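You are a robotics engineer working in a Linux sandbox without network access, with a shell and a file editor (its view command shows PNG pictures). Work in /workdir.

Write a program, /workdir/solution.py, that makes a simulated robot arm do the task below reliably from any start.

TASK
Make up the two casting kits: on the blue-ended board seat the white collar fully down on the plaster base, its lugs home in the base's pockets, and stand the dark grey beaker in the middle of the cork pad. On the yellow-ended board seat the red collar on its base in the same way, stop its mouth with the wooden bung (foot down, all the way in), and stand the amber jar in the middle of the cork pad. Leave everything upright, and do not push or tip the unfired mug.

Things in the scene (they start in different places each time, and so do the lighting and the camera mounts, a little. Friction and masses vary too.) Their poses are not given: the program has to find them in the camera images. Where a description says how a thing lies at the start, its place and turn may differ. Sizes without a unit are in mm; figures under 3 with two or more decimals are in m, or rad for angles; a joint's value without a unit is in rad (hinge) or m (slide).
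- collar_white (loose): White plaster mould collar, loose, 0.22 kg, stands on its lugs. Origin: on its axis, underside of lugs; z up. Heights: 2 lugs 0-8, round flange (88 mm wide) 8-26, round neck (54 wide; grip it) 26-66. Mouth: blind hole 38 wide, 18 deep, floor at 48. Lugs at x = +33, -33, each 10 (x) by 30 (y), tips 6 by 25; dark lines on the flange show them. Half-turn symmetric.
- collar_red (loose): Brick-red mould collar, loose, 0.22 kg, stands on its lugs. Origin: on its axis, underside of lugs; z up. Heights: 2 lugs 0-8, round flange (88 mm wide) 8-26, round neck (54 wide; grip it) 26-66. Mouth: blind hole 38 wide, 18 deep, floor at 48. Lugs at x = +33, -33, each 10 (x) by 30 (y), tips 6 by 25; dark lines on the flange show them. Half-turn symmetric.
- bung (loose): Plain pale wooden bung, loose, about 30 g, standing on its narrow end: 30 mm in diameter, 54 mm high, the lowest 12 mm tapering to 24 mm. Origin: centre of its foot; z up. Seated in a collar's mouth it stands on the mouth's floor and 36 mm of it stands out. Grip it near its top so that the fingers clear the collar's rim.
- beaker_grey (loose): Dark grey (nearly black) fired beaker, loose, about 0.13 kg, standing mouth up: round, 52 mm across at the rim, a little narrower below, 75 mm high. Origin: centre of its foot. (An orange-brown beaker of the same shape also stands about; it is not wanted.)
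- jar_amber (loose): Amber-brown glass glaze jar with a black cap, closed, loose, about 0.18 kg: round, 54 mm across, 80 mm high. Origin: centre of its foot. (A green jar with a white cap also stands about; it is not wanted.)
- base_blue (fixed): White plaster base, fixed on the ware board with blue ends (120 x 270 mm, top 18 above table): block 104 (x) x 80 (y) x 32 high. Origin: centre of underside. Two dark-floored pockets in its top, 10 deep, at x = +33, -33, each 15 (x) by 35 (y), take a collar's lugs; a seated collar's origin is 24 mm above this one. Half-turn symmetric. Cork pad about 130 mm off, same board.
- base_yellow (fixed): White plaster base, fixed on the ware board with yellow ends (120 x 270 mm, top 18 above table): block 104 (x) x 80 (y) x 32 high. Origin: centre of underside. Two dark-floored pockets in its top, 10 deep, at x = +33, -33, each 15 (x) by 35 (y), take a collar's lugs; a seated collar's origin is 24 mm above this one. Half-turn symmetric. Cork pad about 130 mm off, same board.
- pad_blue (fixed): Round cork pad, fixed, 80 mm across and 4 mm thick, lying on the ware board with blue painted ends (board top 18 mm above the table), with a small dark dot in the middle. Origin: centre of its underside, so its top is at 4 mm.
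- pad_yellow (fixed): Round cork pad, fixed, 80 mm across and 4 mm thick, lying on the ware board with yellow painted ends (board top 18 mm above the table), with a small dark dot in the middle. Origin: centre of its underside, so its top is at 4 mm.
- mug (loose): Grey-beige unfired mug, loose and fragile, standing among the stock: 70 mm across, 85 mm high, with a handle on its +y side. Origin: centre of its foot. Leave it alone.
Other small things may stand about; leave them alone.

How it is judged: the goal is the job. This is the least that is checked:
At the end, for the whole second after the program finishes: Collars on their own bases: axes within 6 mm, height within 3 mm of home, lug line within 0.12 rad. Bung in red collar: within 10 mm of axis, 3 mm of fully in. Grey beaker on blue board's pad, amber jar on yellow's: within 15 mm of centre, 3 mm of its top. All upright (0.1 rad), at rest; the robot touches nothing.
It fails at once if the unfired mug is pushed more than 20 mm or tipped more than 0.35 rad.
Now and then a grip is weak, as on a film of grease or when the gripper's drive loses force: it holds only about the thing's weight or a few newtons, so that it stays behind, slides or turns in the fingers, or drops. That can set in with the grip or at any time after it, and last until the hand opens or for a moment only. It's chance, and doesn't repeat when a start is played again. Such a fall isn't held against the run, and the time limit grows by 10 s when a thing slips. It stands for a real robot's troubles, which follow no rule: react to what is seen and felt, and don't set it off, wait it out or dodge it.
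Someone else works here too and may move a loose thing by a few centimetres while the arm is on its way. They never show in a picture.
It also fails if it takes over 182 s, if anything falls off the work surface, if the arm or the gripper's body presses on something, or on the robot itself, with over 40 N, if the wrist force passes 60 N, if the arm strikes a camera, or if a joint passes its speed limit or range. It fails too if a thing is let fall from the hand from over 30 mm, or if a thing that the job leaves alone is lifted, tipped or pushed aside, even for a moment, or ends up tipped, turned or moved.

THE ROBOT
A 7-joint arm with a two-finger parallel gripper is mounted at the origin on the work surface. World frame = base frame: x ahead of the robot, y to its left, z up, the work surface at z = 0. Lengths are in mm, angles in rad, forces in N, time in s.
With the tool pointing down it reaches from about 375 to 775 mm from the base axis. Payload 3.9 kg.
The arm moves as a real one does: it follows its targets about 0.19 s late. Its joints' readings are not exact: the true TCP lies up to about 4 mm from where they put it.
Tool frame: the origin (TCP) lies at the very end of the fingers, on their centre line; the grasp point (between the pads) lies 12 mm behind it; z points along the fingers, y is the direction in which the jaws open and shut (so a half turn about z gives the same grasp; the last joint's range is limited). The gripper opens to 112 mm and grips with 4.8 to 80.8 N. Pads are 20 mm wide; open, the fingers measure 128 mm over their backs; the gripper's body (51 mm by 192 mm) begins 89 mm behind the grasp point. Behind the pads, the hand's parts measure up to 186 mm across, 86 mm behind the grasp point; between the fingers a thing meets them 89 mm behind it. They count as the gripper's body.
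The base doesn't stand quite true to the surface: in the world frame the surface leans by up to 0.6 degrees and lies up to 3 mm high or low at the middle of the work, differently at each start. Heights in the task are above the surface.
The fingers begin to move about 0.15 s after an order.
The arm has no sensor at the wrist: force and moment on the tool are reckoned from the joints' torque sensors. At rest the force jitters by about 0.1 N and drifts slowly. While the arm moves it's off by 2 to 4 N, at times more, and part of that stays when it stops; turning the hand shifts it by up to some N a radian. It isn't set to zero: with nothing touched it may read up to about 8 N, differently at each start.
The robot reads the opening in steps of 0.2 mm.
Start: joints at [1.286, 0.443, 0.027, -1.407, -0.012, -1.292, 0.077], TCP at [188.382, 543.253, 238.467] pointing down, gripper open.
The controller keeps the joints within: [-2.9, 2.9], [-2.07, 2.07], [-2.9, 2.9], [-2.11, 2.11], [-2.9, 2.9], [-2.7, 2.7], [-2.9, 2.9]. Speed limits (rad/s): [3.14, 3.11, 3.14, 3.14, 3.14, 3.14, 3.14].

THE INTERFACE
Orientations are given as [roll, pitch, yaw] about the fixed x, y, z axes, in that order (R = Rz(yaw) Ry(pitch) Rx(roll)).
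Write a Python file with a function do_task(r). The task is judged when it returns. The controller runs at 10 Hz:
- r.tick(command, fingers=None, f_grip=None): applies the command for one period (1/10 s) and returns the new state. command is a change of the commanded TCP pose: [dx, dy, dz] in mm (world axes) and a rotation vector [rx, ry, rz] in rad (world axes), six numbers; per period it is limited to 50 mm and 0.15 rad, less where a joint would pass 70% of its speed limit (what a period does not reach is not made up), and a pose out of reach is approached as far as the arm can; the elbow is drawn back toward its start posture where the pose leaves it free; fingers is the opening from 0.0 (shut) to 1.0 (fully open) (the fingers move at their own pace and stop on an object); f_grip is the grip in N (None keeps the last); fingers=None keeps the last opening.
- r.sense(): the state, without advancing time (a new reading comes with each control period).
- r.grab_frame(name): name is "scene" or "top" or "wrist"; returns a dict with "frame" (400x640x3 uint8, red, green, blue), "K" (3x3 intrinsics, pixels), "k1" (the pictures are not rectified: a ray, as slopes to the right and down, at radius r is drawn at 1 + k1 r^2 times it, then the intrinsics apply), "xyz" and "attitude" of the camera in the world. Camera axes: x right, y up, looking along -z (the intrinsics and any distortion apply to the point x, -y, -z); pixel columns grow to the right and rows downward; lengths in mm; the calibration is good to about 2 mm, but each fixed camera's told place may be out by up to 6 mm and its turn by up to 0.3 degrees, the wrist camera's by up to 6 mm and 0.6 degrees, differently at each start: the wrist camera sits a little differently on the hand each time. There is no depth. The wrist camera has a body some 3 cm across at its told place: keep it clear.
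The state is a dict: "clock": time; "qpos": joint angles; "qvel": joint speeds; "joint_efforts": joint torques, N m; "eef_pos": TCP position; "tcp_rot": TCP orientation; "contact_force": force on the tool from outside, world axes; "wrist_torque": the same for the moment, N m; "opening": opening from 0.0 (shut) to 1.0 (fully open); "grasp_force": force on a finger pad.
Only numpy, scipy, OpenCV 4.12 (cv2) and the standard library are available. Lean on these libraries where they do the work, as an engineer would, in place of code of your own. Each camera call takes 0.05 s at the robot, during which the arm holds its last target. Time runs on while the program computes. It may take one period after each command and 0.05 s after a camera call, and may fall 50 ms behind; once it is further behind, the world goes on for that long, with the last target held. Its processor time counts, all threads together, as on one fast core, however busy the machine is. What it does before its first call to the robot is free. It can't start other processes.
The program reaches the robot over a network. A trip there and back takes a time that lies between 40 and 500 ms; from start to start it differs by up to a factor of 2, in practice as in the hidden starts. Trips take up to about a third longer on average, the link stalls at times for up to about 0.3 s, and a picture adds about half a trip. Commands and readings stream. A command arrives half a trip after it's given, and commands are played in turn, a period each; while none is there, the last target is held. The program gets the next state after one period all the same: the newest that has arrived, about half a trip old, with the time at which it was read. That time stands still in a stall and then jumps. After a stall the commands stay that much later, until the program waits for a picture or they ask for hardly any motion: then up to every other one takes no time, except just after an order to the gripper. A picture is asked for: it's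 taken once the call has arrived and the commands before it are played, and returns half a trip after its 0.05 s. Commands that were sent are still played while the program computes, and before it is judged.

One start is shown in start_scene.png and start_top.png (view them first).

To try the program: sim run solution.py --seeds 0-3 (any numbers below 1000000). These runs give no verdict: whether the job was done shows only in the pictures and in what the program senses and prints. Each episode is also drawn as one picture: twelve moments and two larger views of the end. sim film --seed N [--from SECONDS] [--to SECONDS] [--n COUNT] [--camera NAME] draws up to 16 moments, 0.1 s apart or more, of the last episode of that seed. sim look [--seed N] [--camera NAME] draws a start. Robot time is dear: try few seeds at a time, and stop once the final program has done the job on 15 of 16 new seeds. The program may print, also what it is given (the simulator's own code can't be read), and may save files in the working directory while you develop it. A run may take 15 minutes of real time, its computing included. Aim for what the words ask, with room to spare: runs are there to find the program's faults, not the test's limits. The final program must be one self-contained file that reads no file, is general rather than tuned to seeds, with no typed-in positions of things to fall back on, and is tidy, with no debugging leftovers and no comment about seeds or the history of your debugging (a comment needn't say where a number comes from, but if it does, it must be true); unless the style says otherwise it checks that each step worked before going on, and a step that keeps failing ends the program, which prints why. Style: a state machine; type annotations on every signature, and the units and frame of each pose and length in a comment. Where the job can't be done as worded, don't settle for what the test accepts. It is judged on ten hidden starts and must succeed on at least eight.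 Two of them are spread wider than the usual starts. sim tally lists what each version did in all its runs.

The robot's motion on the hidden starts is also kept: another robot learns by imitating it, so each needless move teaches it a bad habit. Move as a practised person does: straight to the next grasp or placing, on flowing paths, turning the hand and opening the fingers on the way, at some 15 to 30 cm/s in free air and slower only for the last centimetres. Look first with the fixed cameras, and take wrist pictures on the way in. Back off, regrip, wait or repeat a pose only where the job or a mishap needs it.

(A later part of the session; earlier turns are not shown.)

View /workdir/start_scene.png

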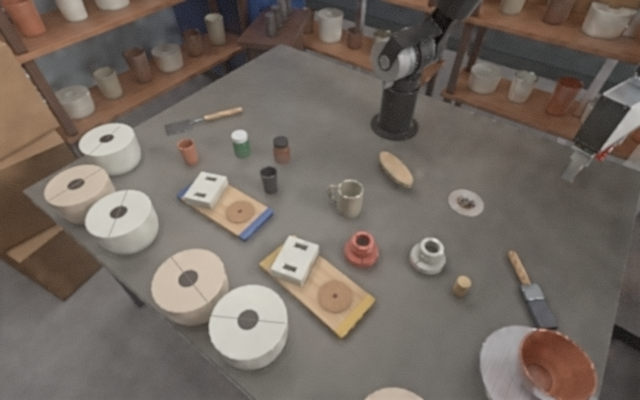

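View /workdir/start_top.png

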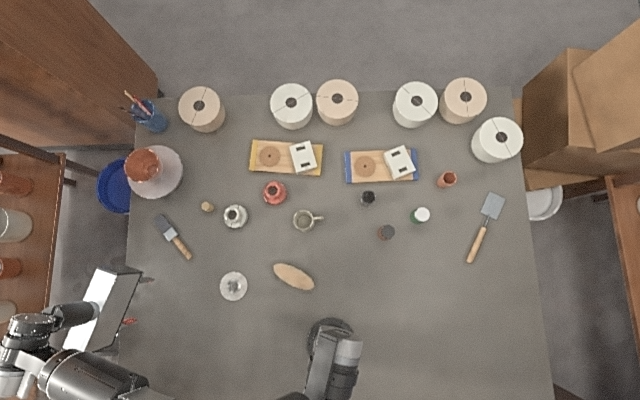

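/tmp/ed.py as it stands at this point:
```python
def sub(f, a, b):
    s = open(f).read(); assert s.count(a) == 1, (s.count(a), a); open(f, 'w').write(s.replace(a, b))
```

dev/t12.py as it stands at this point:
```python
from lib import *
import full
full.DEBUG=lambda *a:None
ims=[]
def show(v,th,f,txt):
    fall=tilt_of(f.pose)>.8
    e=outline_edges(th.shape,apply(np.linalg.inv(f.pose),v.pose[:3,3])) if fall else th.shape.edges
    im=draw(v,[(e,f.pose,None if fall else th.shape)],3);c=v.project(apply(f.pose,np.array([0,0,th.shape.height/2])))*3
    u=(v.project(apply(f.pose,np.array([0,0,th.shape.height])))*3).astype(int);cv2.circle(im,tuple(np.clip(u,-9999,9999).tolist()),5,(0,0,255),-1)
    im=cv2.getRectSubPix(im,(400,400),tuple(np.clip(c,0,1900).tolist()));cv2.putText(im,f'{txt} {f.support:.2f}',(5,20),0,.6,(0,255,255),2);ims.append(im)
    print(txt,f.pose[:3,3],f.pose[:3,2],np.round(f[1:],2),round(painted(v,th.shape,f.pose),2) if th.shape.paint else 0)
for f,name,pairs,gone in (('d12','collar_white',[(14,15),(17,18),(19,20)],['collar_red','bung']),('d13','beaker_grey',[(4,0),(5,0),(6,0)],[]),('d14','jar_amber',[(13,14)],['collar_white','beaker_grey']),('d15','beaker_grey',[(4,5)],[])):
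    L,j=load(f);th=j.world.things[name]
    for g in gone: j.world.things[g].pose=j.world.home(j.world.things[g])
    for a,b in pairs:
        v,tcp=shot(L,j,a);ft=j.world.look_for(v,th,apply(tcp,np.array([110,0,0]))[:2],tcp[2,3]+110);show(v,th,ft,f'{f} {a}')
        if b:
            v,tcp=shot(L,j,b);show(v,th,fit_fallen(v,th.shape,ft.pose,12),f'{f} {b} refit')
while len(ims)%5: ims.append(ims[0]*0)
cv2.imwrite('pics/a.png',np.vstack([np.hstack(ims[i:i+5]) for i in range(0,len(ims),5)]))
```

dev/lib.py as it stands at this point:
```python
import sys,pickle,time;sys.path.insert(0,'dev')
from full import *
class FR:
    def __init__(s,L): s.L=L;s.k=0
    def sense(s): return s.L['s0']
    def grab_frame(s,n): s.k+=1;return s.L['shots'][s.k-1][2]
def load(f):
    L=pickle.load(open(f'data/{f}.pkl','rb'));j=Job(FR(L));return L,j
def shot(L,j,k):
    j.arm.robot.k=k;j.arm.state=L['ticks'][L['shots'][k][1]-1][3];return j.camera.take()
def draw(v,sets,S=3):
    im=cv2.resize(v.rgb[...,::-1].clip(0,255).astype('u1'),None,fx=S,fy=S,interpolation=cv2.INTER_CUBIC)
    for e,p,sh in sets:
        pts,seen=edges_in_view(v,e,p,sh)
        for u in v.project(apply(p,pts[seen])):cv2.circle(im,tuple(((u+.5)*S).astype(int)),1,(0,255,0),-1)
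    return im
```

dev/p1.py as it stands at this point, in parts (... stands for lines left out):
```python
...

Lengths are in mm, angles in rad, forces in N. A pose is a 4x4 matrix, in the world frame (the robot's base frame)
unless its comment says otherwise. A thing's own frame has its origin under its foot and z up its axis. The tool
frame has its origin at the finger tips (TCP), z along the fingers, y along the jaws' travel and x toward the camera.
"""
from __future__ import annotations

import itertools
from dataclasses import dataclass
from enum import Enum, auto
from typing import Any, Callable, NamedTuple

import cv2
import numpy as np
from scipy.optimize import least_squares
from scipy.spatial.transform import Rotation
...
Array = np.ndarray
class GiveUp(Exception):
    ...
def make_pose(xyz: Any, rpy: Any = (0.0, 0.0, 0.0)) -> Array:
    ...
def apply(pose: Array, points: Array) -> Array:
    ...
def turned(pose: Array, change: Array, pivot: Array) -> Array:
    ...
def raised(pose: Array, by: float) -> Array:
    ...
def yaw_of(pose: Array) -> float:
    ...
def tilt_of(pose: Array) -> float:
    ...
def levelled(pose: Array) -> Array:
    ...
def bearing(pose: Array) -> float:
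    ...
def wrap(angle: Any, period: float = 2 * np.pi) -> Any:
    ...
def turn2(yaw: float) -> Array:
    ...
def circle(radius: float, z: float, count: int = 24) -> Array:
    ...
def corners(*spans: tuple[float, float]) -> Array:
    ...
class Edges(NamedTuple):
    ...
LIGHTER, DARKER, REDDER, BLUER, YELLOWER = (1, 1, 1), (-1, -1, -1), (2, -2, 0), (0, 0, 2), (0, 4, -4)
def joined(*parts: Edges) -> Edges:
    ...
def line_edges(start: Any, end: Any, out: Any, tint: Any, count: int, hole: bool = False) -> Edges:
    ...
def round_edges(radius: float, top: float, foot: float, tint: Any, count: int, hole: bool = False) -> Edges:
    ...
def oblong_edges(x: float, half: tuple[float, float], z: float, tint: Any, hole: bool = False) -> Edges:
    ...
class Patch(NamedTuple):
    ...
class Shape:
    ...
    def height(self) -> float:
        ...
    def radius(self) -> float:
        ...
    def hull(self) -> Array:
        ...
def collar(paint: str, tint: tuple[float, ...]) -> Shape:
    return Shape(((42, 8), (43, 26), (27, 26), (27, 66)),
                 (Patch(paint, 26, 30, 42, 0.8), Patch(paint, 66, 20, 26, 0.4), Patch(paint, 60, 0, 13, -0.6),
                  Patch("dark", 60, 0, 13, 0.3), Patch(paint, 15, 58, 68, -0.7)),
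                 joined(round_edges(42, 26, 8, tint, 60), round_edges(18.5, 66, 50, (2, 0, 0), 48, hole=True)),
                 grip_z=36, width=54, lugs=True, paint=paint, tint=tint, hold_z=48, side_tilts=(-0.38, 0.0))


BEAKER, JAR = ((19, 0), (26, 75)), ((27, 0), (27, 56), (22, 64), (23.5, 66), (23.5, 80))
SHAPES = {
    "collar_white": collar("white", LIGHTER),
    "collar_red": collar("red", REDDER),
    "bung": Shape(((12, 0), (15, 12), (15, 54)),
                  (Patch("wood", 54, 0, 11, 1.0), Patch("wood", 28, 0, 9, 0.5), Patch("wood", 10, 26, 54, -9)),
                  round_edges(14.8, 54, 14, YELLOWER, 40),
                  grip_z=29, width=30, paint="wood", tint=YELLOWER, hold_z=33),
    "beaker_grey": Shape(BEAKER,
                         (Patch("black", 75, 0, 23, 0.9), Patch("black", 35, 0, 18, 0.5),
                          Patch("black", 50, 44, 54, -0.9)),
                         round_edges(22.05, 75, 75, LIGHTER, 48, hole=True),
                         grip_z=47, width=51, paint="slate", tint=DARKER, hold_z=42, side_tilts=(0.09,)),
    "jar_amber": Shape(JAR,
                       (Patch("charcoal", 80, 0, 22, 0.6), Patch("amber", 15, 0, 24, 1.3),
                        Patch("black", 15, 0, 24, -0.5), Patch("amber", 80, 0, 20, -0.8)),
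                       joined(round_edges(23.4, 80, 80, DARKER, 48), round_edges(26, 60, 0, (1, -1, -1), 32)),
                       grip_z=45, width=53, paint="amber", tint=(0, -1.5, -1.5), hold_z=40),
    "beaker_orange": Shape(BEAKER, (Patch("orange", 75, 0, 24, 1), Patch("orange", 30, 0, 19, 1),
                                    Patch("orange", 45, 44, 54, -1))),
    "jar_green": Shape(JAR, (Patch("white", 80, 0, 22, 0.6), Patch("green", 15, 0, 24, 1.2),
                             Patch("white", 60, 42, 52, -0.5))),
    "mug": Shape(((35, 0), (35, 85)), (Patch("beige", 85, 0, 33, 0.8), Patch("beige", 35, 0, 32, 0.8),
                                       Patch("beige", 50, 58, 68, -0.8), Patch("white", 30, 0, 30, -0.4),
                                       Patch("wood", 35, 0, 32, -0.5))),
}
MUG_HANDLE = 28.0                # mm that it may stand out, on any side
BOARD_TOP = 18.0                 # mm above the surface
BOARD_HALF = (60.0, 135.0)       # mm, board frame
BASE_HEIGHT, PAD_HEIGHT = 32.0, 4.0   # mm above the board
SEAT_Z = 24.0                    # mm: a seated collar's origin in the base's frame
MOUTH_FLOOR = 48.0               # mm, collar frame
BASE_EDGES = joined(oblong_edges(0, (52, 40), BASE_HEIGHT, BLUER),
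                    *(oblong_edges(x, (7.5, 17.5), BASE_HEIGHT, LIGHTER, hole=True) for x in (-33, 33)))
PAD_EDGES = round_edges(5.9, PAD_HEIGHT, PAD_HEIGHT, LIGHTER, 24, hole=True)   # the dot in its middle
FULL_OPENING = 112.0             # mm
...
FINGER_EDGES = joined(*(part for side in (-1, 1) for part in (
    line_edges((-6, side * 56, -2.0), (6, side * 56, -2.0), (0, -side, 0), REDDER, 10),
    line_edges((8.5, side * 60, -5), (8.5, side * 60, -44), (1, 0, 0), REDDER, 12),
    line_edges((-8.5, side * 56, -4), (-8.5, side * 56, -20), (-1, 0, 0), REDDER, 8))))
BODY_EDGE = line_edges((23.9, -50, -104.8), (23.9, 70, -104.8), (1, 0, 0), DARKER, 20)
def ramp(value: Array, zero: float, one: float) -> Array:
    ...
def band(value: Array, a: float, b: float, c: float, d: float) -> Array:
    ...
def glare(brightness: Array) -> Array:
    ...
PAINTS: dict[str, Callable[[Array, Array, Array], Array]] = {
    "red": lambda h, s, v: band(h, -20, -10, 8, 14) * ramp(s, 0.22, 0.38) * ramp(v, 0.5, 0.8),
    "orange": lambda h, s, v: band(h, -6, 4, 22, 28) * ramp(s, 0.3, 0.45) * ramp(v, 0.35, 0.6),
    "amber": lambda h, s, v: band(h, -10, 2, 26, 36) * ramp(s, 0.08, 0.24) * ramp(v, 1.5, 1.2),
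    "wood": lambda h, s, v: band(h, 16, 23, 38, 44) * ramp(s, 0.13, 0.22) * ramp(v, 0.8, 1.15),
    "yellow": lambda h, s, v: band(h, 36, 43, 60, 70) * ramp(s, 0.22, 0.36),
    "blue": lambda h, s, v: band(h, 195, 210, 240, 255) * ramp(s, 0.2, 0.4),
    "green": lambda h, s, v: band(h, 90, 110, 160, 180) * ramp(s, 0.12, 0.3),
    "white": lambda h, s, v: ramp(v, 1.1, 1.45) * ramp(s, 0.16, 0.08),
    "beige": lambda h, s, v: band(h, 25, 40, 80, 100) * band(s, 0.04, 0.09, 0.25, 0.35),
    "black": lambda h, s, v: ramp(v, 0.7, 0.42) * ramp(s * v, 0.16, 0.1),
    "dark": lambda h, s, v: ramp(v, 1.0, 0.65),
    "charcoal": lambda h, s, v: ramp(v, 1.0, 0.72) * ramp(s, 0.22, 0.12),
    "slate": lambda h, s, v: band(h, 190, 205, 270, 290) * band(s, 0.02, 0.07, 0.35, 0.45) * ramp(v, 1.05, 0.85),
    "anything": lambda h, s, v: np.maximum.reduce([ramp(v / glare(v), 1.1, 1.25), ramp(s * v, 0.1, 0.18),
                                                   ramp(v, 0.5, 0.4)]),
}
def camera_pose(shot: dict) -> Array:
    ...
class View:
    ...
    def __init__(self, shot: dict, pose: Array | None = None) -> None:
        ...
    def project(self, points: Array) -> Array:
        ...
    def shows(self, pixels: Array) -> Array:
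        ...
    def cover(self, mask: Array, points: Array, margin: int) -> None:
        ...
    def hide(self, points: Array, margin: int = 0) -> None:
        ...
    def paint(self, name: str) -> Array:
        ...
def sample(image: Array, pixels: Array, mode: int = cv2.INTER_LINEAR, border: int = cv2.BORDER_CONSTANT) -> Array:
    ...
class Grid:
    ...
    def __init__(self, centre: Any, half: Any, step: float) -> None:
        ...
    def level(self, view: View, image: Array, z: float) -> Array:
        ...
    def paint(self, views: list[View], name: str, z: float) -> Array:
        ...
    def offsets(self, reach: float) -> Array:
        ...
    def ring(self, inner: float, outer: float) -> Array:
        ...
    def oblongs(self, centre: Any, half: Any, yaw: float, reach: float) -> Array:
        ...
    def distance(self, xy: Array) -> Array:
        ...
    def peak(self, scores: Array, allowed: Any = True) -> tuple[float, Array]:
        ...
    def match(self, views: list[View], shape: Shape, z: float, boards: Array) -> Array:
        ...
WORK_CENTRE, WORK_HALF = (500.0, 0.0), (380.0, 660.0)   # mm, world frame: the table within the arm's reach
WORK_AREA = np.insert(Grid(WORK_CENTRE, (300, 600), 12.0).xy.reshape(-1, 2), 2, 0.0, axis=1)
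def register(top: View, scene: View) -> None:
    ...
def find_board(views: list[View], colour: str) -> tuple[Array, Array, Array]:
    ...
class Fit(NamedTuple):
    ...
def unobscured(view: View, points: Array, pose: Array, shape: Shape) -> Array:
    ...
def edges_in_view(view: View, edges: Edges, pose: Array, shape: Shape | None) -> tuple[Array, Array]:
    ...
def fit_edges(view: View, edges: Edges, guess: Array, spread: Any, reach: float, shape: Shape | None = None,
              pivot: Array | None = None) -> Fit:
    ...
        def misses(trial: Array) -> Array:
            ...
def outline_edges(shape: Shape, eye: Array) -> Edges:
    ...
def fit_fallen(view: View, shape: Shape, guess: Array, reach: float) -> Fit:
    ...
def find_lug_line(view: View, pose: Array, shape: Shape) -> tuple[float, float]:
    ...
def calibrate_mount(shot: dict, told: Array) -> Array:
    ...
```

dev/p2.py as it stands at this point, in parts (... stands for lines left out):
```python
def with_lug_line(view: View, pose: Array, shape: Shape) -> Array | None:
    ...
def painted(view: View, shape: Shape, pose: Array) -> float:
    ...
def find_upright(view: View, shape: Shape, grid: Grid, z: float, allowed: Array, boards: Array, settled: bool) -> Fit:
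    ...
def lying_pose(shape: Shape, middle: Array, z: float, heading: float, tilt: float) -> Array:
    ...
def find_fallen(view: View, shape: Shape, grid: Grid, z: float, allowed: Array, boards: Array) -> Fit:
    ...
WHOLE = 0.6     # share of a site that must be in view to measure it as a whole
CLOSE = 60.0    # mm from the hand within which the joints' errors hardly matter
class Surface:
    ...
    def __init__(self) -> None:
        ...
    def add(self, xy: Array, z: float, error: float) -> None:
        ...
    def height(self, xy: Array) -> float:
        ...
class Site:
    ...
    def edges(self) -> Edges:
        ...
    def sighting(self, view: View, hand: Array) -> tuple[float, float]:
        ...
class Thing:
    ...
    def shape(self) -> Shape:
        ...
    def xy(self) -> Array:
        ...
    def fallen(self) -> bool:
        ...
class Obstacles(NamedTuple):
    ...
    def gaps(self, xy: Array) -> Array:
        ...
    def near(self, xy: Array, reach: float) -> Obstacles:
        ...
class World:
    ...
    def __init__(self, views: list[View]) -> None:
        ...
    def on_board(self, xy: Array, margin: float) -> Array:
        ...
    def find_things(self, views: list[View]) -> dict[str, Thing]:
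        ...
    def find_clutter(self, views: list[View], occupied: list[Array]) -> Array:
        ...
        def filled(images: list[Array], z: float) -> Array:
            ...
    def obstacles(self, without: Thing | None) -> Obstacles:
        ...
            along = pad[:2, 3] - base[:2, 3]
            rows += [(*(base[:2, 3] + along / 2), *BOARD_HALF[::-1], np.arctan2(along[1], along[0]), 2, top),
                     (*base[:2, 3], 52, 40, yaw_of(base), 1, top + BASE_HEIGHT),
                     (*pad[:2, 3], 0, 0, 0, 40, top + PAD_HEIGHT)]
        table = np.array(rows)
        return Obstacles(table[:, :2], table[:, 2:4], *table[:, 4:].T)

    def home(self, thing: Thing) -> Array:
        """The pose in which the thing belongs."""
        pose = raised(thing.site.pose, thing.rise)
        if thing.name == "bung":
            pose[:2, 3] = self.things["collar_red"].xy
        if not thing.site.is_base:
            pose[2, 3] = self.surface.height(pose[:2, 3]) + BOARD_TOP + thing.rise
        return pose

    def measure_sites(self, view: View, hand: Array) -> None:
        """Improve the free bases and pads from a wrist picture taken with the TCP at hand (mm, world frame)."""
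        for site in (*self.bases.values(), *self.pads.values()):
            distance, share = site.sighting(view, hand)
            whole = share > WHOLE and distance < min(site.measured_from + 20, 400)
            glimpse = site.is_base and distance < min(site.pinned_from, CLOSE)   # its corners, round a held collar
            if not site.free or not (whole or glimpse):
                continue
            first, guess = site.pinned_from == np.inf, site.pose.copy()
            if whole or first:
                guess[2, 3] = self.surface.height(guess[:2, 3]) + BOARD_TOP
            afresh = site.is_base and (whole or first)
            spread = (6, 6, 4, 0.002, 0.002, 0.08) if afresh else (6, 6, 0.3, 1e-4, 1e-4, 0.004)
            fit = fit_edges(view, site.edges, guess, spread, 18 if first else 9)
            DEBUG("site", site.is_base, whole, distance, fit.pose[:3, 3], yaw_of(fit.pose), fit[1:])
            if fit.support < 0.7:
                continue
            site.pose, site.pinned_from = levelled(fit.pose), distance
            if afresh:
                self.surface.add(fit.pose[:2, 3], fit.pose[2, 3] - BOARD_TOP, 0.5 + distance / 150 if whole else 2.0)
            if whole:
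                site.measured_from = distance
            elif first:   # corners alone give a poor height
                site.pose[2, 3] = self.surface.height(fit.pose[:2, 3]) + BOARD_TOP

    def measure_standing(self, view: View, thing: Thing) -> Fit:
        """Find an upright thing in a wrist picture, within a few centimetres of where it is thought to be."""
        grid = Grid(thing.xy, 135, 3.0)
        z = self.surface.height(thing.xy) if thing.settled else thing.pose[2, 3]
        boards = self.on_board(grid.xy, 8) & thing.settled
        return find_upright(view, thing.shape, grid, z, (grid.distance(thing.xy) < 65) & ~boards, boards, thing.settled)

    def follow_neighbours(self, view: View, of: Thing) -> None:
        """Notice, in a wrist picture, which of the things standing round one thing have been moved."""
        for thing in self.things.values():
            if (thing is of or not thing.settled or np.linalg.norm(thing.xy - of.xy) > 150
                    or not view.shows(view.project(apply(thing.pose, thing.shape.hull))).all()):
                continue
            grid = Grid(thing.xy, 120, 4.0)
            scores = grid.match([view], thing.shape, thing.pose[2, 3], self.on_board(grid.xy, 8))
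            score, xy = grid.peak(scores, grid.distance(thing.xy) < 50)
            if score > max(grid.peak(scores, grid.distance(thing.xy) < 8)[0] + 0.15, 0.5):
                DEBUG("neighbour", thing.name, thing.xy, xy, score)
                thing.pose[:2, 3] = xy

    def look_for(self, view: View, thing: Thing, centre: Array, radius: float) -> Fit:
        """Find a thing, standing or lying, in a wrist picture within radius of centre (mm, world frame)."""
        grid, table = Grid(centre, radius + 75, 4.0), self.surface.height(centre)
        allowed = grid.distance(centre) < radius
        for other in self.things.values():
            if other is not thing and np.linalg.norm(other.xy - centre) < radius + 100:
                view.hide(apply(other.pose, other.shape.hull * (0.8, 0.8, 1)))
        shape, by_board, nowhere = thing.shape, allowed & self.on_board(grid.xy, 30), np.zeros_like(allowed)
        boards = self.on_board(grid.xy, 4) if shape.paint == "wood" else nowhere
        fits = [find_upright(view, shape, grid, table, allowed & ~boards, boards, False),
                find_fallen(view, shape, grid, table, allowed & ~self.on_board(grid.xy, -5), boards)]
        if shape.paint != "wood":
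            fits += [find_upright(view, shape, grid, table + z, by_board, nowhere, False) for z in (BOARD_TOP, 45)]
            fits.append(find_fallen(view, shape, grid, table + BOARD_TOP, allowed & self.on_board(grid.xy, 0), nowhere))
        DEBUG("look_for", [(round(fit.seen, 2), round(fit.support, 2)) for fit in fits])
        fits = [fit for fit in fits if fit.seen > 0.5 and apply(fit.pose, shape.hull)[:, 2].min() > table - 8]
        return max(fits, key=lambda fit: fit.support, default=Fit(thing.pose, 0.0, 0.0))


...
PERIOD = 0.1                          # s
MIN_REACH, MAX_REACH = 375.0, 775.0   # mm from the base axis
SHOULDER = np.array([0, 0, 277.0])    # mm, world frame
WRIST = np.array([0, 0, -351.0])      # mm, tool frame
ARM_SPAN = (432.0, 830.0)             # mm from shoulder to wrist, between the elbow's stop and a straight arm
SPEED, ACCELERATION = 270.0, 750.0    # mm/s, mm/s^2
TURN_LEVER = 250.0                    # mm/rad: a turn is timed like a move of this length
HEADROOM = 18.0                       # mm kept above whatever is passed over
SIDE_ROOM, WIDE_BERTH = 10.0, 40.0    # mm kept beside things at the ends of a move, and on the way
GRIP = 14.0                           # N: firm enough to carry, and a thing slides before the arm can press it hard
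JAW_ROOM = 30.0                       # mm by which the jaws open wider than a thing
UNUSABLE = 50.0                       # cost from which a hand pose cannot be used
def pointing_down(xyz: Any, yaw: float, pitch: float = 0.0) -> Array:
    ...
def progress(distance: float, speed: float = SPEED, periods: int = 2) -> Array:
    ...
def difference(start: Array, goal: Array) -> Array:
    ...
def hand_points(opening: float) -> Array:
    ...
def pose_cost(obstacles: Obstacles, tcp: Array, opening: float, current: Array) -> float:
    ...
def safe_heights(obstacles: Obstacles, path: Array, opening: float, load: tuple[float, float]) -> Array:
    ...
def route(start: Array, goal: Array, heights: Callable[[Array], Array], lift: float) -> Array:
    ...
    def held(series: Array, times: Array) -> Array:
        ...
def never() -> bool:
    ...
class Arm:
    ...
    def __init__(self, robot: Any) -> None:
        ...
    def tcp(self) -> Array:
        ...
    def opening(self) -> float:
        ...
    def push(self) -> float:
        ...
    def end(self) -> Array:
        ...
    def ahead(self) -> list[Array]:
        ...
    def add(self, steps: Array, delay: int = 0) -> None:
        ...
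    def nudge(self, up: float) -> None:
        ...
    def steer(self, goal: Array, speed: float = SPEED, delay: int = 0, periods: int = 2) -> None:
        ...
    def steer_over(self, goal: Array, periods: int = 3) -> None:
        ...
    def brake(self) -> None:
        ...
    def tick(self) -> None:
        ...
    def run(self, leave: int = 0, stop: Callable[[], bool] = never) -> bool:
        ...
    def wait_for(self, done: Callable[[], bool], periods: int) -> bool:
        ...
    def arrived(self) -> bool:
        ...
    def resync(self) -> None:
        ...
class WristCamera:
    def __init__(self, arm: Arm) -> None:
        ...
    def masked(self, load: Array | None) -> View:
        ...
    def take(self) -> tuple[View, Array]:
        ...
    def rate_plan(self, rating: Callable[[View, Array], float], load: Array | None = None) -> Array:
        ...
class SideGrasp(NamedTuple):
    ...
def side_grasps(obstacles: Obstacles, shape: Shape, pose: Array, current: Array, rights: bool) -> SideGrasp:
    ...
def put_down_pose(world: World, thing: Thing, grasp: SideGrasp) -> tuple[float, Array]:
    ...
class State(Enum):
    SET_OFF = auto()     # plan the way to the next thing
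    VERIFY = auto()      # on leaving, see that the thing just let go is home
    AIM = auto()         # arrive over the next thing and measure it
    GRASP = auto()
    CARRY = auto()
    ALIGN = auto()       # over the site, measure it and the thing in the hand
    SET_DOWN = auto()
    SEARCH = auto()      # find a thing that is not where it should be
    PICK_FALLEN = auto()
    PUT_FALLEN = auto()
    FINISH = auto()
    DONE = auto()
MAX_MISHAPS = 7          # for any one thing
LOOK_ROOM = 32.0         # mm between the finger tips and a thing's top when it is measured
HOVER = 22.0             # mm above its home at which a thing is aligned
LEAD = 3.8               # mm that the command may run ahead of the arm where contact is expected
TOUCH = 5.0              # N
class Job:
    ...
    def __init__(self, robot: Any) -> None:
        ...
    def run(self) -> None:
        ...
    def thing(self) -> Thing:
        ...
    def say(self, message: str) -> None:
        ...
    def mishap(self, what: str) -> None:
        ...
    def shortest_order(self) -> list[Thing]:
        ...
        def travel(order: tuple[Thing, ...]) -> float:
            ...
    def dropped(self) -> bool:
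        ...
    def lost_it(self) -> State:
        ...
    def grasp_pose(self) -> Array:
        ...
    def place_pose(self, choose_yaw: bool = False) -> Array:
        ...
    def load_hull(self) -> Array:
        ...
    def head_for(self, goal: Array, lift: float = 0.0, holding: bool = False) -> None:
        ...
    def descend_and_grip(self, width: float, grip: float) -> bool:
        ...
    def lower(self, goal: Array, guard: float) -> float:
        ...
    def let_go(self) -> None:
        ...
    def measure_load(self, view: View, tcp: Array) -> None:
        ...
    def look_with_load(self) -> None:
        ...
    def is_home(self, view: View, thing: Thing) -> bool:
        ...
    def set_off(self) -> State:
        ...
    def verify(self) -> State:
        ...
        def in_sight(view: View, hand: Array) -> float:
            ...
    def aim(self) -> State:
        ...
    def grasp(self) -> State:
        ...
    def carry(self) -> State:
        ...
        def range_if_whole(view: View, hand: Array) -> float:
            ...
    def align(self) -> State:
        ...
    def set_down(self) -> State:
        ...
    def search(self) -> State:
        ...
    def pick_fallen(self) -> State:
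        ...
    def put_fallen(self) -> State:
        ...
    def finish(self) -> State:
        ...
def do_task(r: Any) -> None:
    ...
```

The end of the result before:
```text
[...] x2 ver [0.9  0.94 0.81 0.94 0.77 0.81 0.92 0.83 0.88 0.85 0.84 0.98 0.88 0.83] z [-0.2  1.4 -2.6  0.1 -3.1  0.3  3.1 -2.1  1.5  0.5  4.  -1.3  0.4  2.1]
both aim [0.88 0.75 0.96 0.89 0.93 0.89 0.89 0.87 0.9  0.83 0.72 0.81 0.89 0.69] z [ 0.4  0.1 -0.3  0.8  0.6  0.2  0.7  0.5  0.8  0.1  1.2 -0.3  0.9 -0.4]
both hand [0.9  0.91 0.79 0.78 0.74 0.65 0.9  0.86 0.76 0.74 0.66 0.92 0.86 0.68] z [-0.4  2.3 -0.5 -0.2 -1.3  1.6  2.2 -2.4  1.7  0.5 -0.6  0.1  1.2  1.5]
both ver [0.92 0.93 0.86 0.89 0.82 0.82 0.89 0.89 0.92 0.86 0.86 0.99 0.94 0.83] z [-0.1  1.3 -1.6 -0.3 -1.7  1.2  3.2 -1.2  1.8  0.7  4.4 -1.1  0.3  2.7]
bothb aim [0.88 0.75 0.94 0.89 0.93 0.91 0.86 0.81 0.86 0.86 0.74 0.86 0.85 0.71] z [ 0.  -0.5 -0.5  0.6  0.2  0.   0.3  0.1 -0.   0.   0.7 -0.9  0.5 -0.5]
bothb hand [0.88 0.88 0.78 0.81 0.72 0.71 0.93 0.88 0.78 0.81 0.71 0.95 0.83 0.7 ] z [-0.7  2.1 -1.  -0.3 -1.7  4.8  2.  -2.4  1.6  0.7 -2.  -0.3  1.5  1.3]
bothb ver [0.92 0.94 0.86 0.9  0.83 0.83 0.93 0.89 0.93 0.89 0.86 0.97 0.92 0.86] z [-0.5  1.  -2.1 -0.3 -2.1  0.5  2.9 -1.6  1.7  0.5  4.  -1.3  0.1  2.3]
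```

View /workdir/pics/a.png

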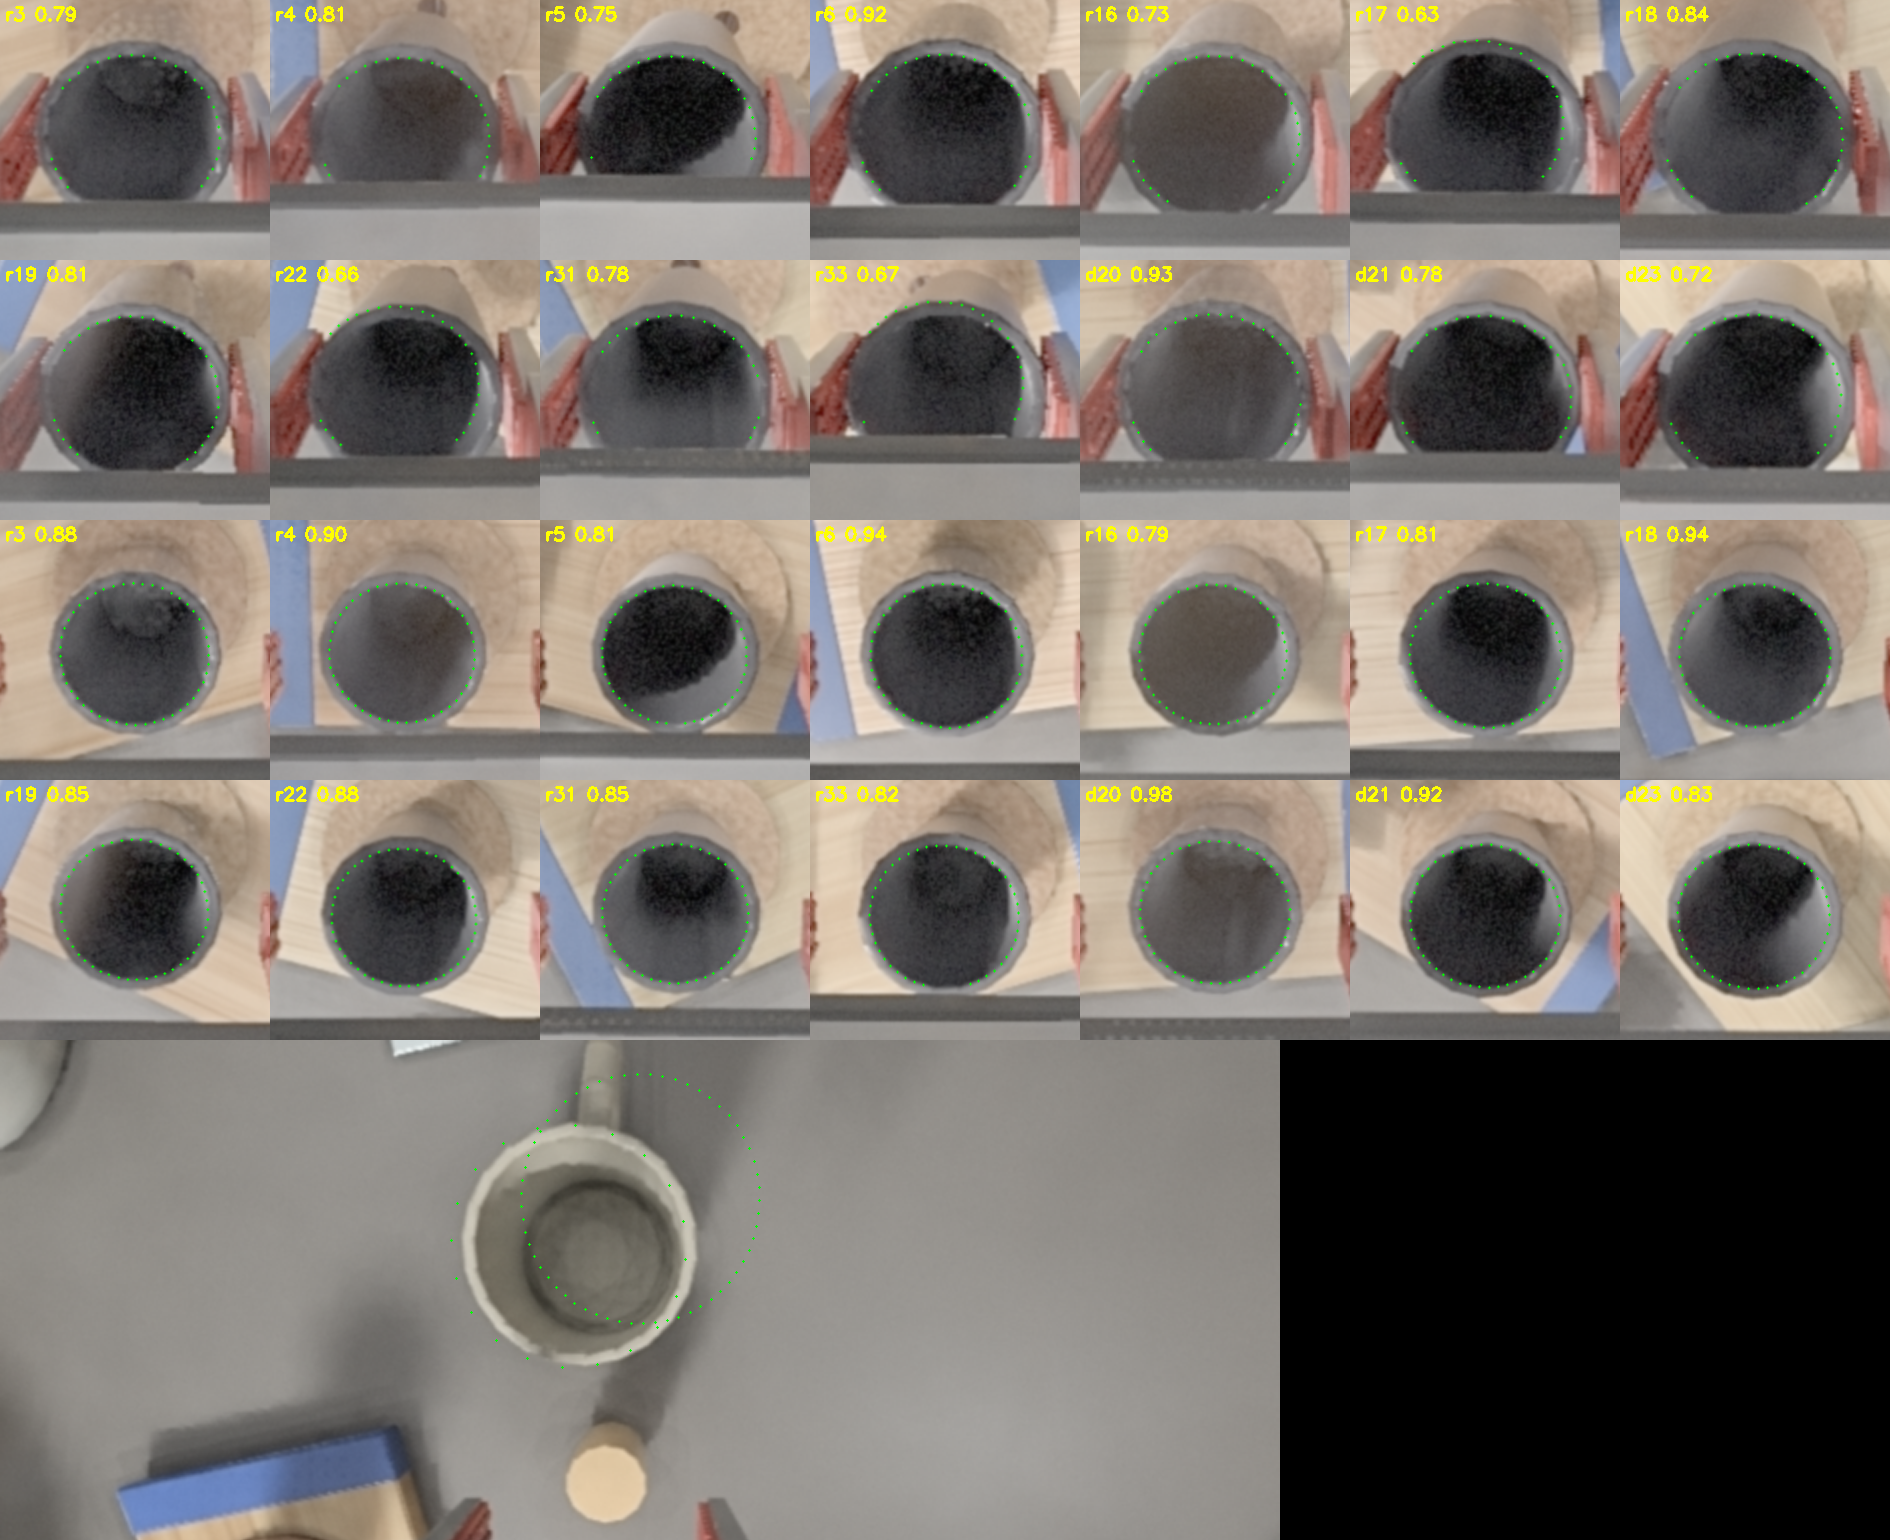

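```bash
cd /workdir && cat > /tmp/e5.py <<'EOF'
import sys; sys.path.insert(0,'/tmp')
from ed import sub
p1,p2='dev/p1.py','dev/p2.py'
sub(p1,"round_edges(22.05, 75, 75, LIGHTER, 48, hole=True),","joined(round_edges(22.05, 75, 75, (2, 2, 2), 48, hole=True),\n                                round_edges(25.4, 75, 75, DARKER, 24)),")
s=open(p2).read()
a=s.index("            first, guess = site.pinned_from"); b=s.index("    def measure_standing")
s=s[:a]+'''            spread = (6, 6, 4, 0.002, 0.002, 0.08) if site.is_base else (6, 6, 0.3, 1e-4, 1e-4, 1e-4)
            fit = fit_edges(view, site.edges, self.on_top(site.pose), spread, 18 if site.pinned_from == np.inf else 11)
            DEBUG("site", site.is_base, whole, distance, fit.pose[:3, 3], yaw_of(fit.pose), fit[1:])
            if fit.support < 0.7:
                continue
            if site.is_base:
                self.surface.add(fit.pose[:2, 3], fit.pose[2, 3] - BOARD_TOP, 0.8 + distance / 100 if whole else 2.5)
            site.pose, site.pinned_from = levelled(fit.pose), distance
            sight = site.pose[:3, 3] - view.pose[:3, 3]   # a picture says least about the place along this line
            site.pose[:3, 3] += sight * (self.on_top(site.pose)[2, 3] - site.pose[2, 3]) / sight[2]
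            if whole:
                site.measured_from = distance

'''+s[b:]
open(p2,'w').write(s)
sub(p2,'''    def home(self, thing: Thing) -> Array:
        """The pose in which the thing belongs."""
        pose = raised(thing.site.pose, thing.rise)
        if thing.name == "bung":
            pose[:2, 3] = self.things["collar_red"].xy
        if not thing.site.is_base:
            pose[2, 3] = self.surface.height(pose[:2, 3]) + BOARD_TOP + thing.rise
        return pose
''','''    def on_top(self, pose: Array) -> Array:
        """The pose moved up or down to the height of a board's top."""
        return raised(pose, self.surface.height(pose[:2, 3]) + BOARD_TOP - pose[2, 3])

    def home(self, thing: Thing) -> Array:
        """The pose in which the thing belongs."""
        pose = raised(self.on_top(thing.site.pose), thing.rise)
        if thing.name == "bung":
            pose[:2, 3] = self.things["collar_red"].xy
        return pose

    def only(self, thing: Thing, view: View, centre: Array, radius: float) -> View:
        """A copy of the view without the other things within radius of centre (mm, world frame)."""
        view = copy.deepcopy(view)
        for other in self.things.values():
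            if other is not thing and np.linalg.norm(other.xy - centre) < radius:
                view.hide(apply(other.pose, other.shape.hull * (0.9, 0.9, 1)))
        return view
''')
sub(p2,'''            scores = grid.match([view], thing.shape, thing.pose[2, 3], self.on_board(grid.xy, 8))
            score, xy = grid.peak(scores, grid.distance(thing.xy) < 50)
''','''            scores = grid.match([self.only(thing, view, thing.xy, 180)], thing.shape, thing.pose[2, 3],
                                self.on_board(grid.xy, 8))
            score, xy = grid.peak(scores, grid.distance(thing.xy) < 45)
''')
sub(p2,'''        allowed = grid.distance(centre) < radius
        for other in self.things.values():
            if other is not thing and np.linalg.norm(other.xy - centre) < radius + 100:
                view.hide(apply(other.pose, other.shape.hull * (0.8, 0.8, 1)))
''','''        view, allowed = self.only(thing, view, centre, radius + 100), grid.distance(centre) < radius
''')
sub(p1,"import itertools\n","import copy\nimport itertools\n")
EOF
python3 /tmp/e5.py; cat dev/p1.py dev/p2.py dev/tail.py > dev/full.py; python3 dev/t12.py | grep d13
cat > dev/t22.py <<'EOF'
from lib import *
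import glob
for f in('r3','r4','r5','r6','r16','r17','r18','r19','r22','r31','r33','d20','d21','d23'):
    L,j=load(f);print(f);w=j.world;done=set()
    for i,a in L['notes']:
        if a[0]=='aim' and a[1] not in done:
            k=max(k for k,s in enumerate(L['shots']) if s[1]<=i and s[0]=='wrist');v,tcp=shot(L,j,k);th=w.things[a[1]];done.add(a[1])
            ft=w.measure_standing(v,th);th.pose=ft.pose;t=time.process_time();w.follow_neighbours(v,th);t=time.process_time()-t
            if ft.support<.75 or t>.04:print('  ',a[1],np.round(ft[1:],2),round(t,3))
            th.pose=w.home(th);th.settled=False
EOF
python3 dev/t22.py; sed -i 's/^M=dict.*/M=dict(now=sh.edges)/' dev/t21.py; python3 dev/t21.py now
```

View /workdir/pics/a.png

```text
d13 4 [518.55 219.53   0.72] [0. 0. 1.] [1.   0.69] 0.19
d13 5 [517.97 219.8    0.93] [-0. -0.  1.] [1.   0.78] 0.36
d13 6 [521.93 219.54  -2.96] [0. 0. 1.] [1.   0.71] 0.2
r3
r4
         neighbour bung [572. 428.] [572. 440.] 1.472
         neighbour beaker_orange [ 420. -324.] [ 428. -312.] 1.326
r5
r6
r16
         neighbour mug [ 448. -464.] [ 468. -460.] 1.233
r17
r18
r19
r22
r31
r33
         neighbour beaker_orange [444. 252.] [452. 228.] 1.185
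         neighbour beaker_orange [452. 228.] [424. 260.] 1.158
d20
d21
d23
now aim [0.88 0.75 0.96 0.89 0.93 0.89 0.89 0.87 0.9  0.83 0.72 0.81 0.89 0.69] z [ 0.4  0.1 -0.3  0.8  0.6  0.2  0.7  0.5  0.8  0.1  1.2 -0.3  0.9 -0.4]
now hand [0.9  0.91 0.79 0.78 0.74 0.65 0.9  0.86 0.76 0.74 0.66 0.92 0.86 0.68] z [-0.4  2.3 -0.5 -0.2 -1.3  1.6  2.2 -2.4  1.7  0.5 -0.6  0.1  1.2  1.5]
now ver [0.92 0.93 0.86 0.89 0.82 0.82 0.89 0.89 0.92 0.86 0.86 0.99 0.94 0.83] z [-0.1  1.3 -1.6 -0.3 -1.7  1.2  3.2 -1.2  1.8  0.7  4.4 -1.1  0.3  2.7]
```

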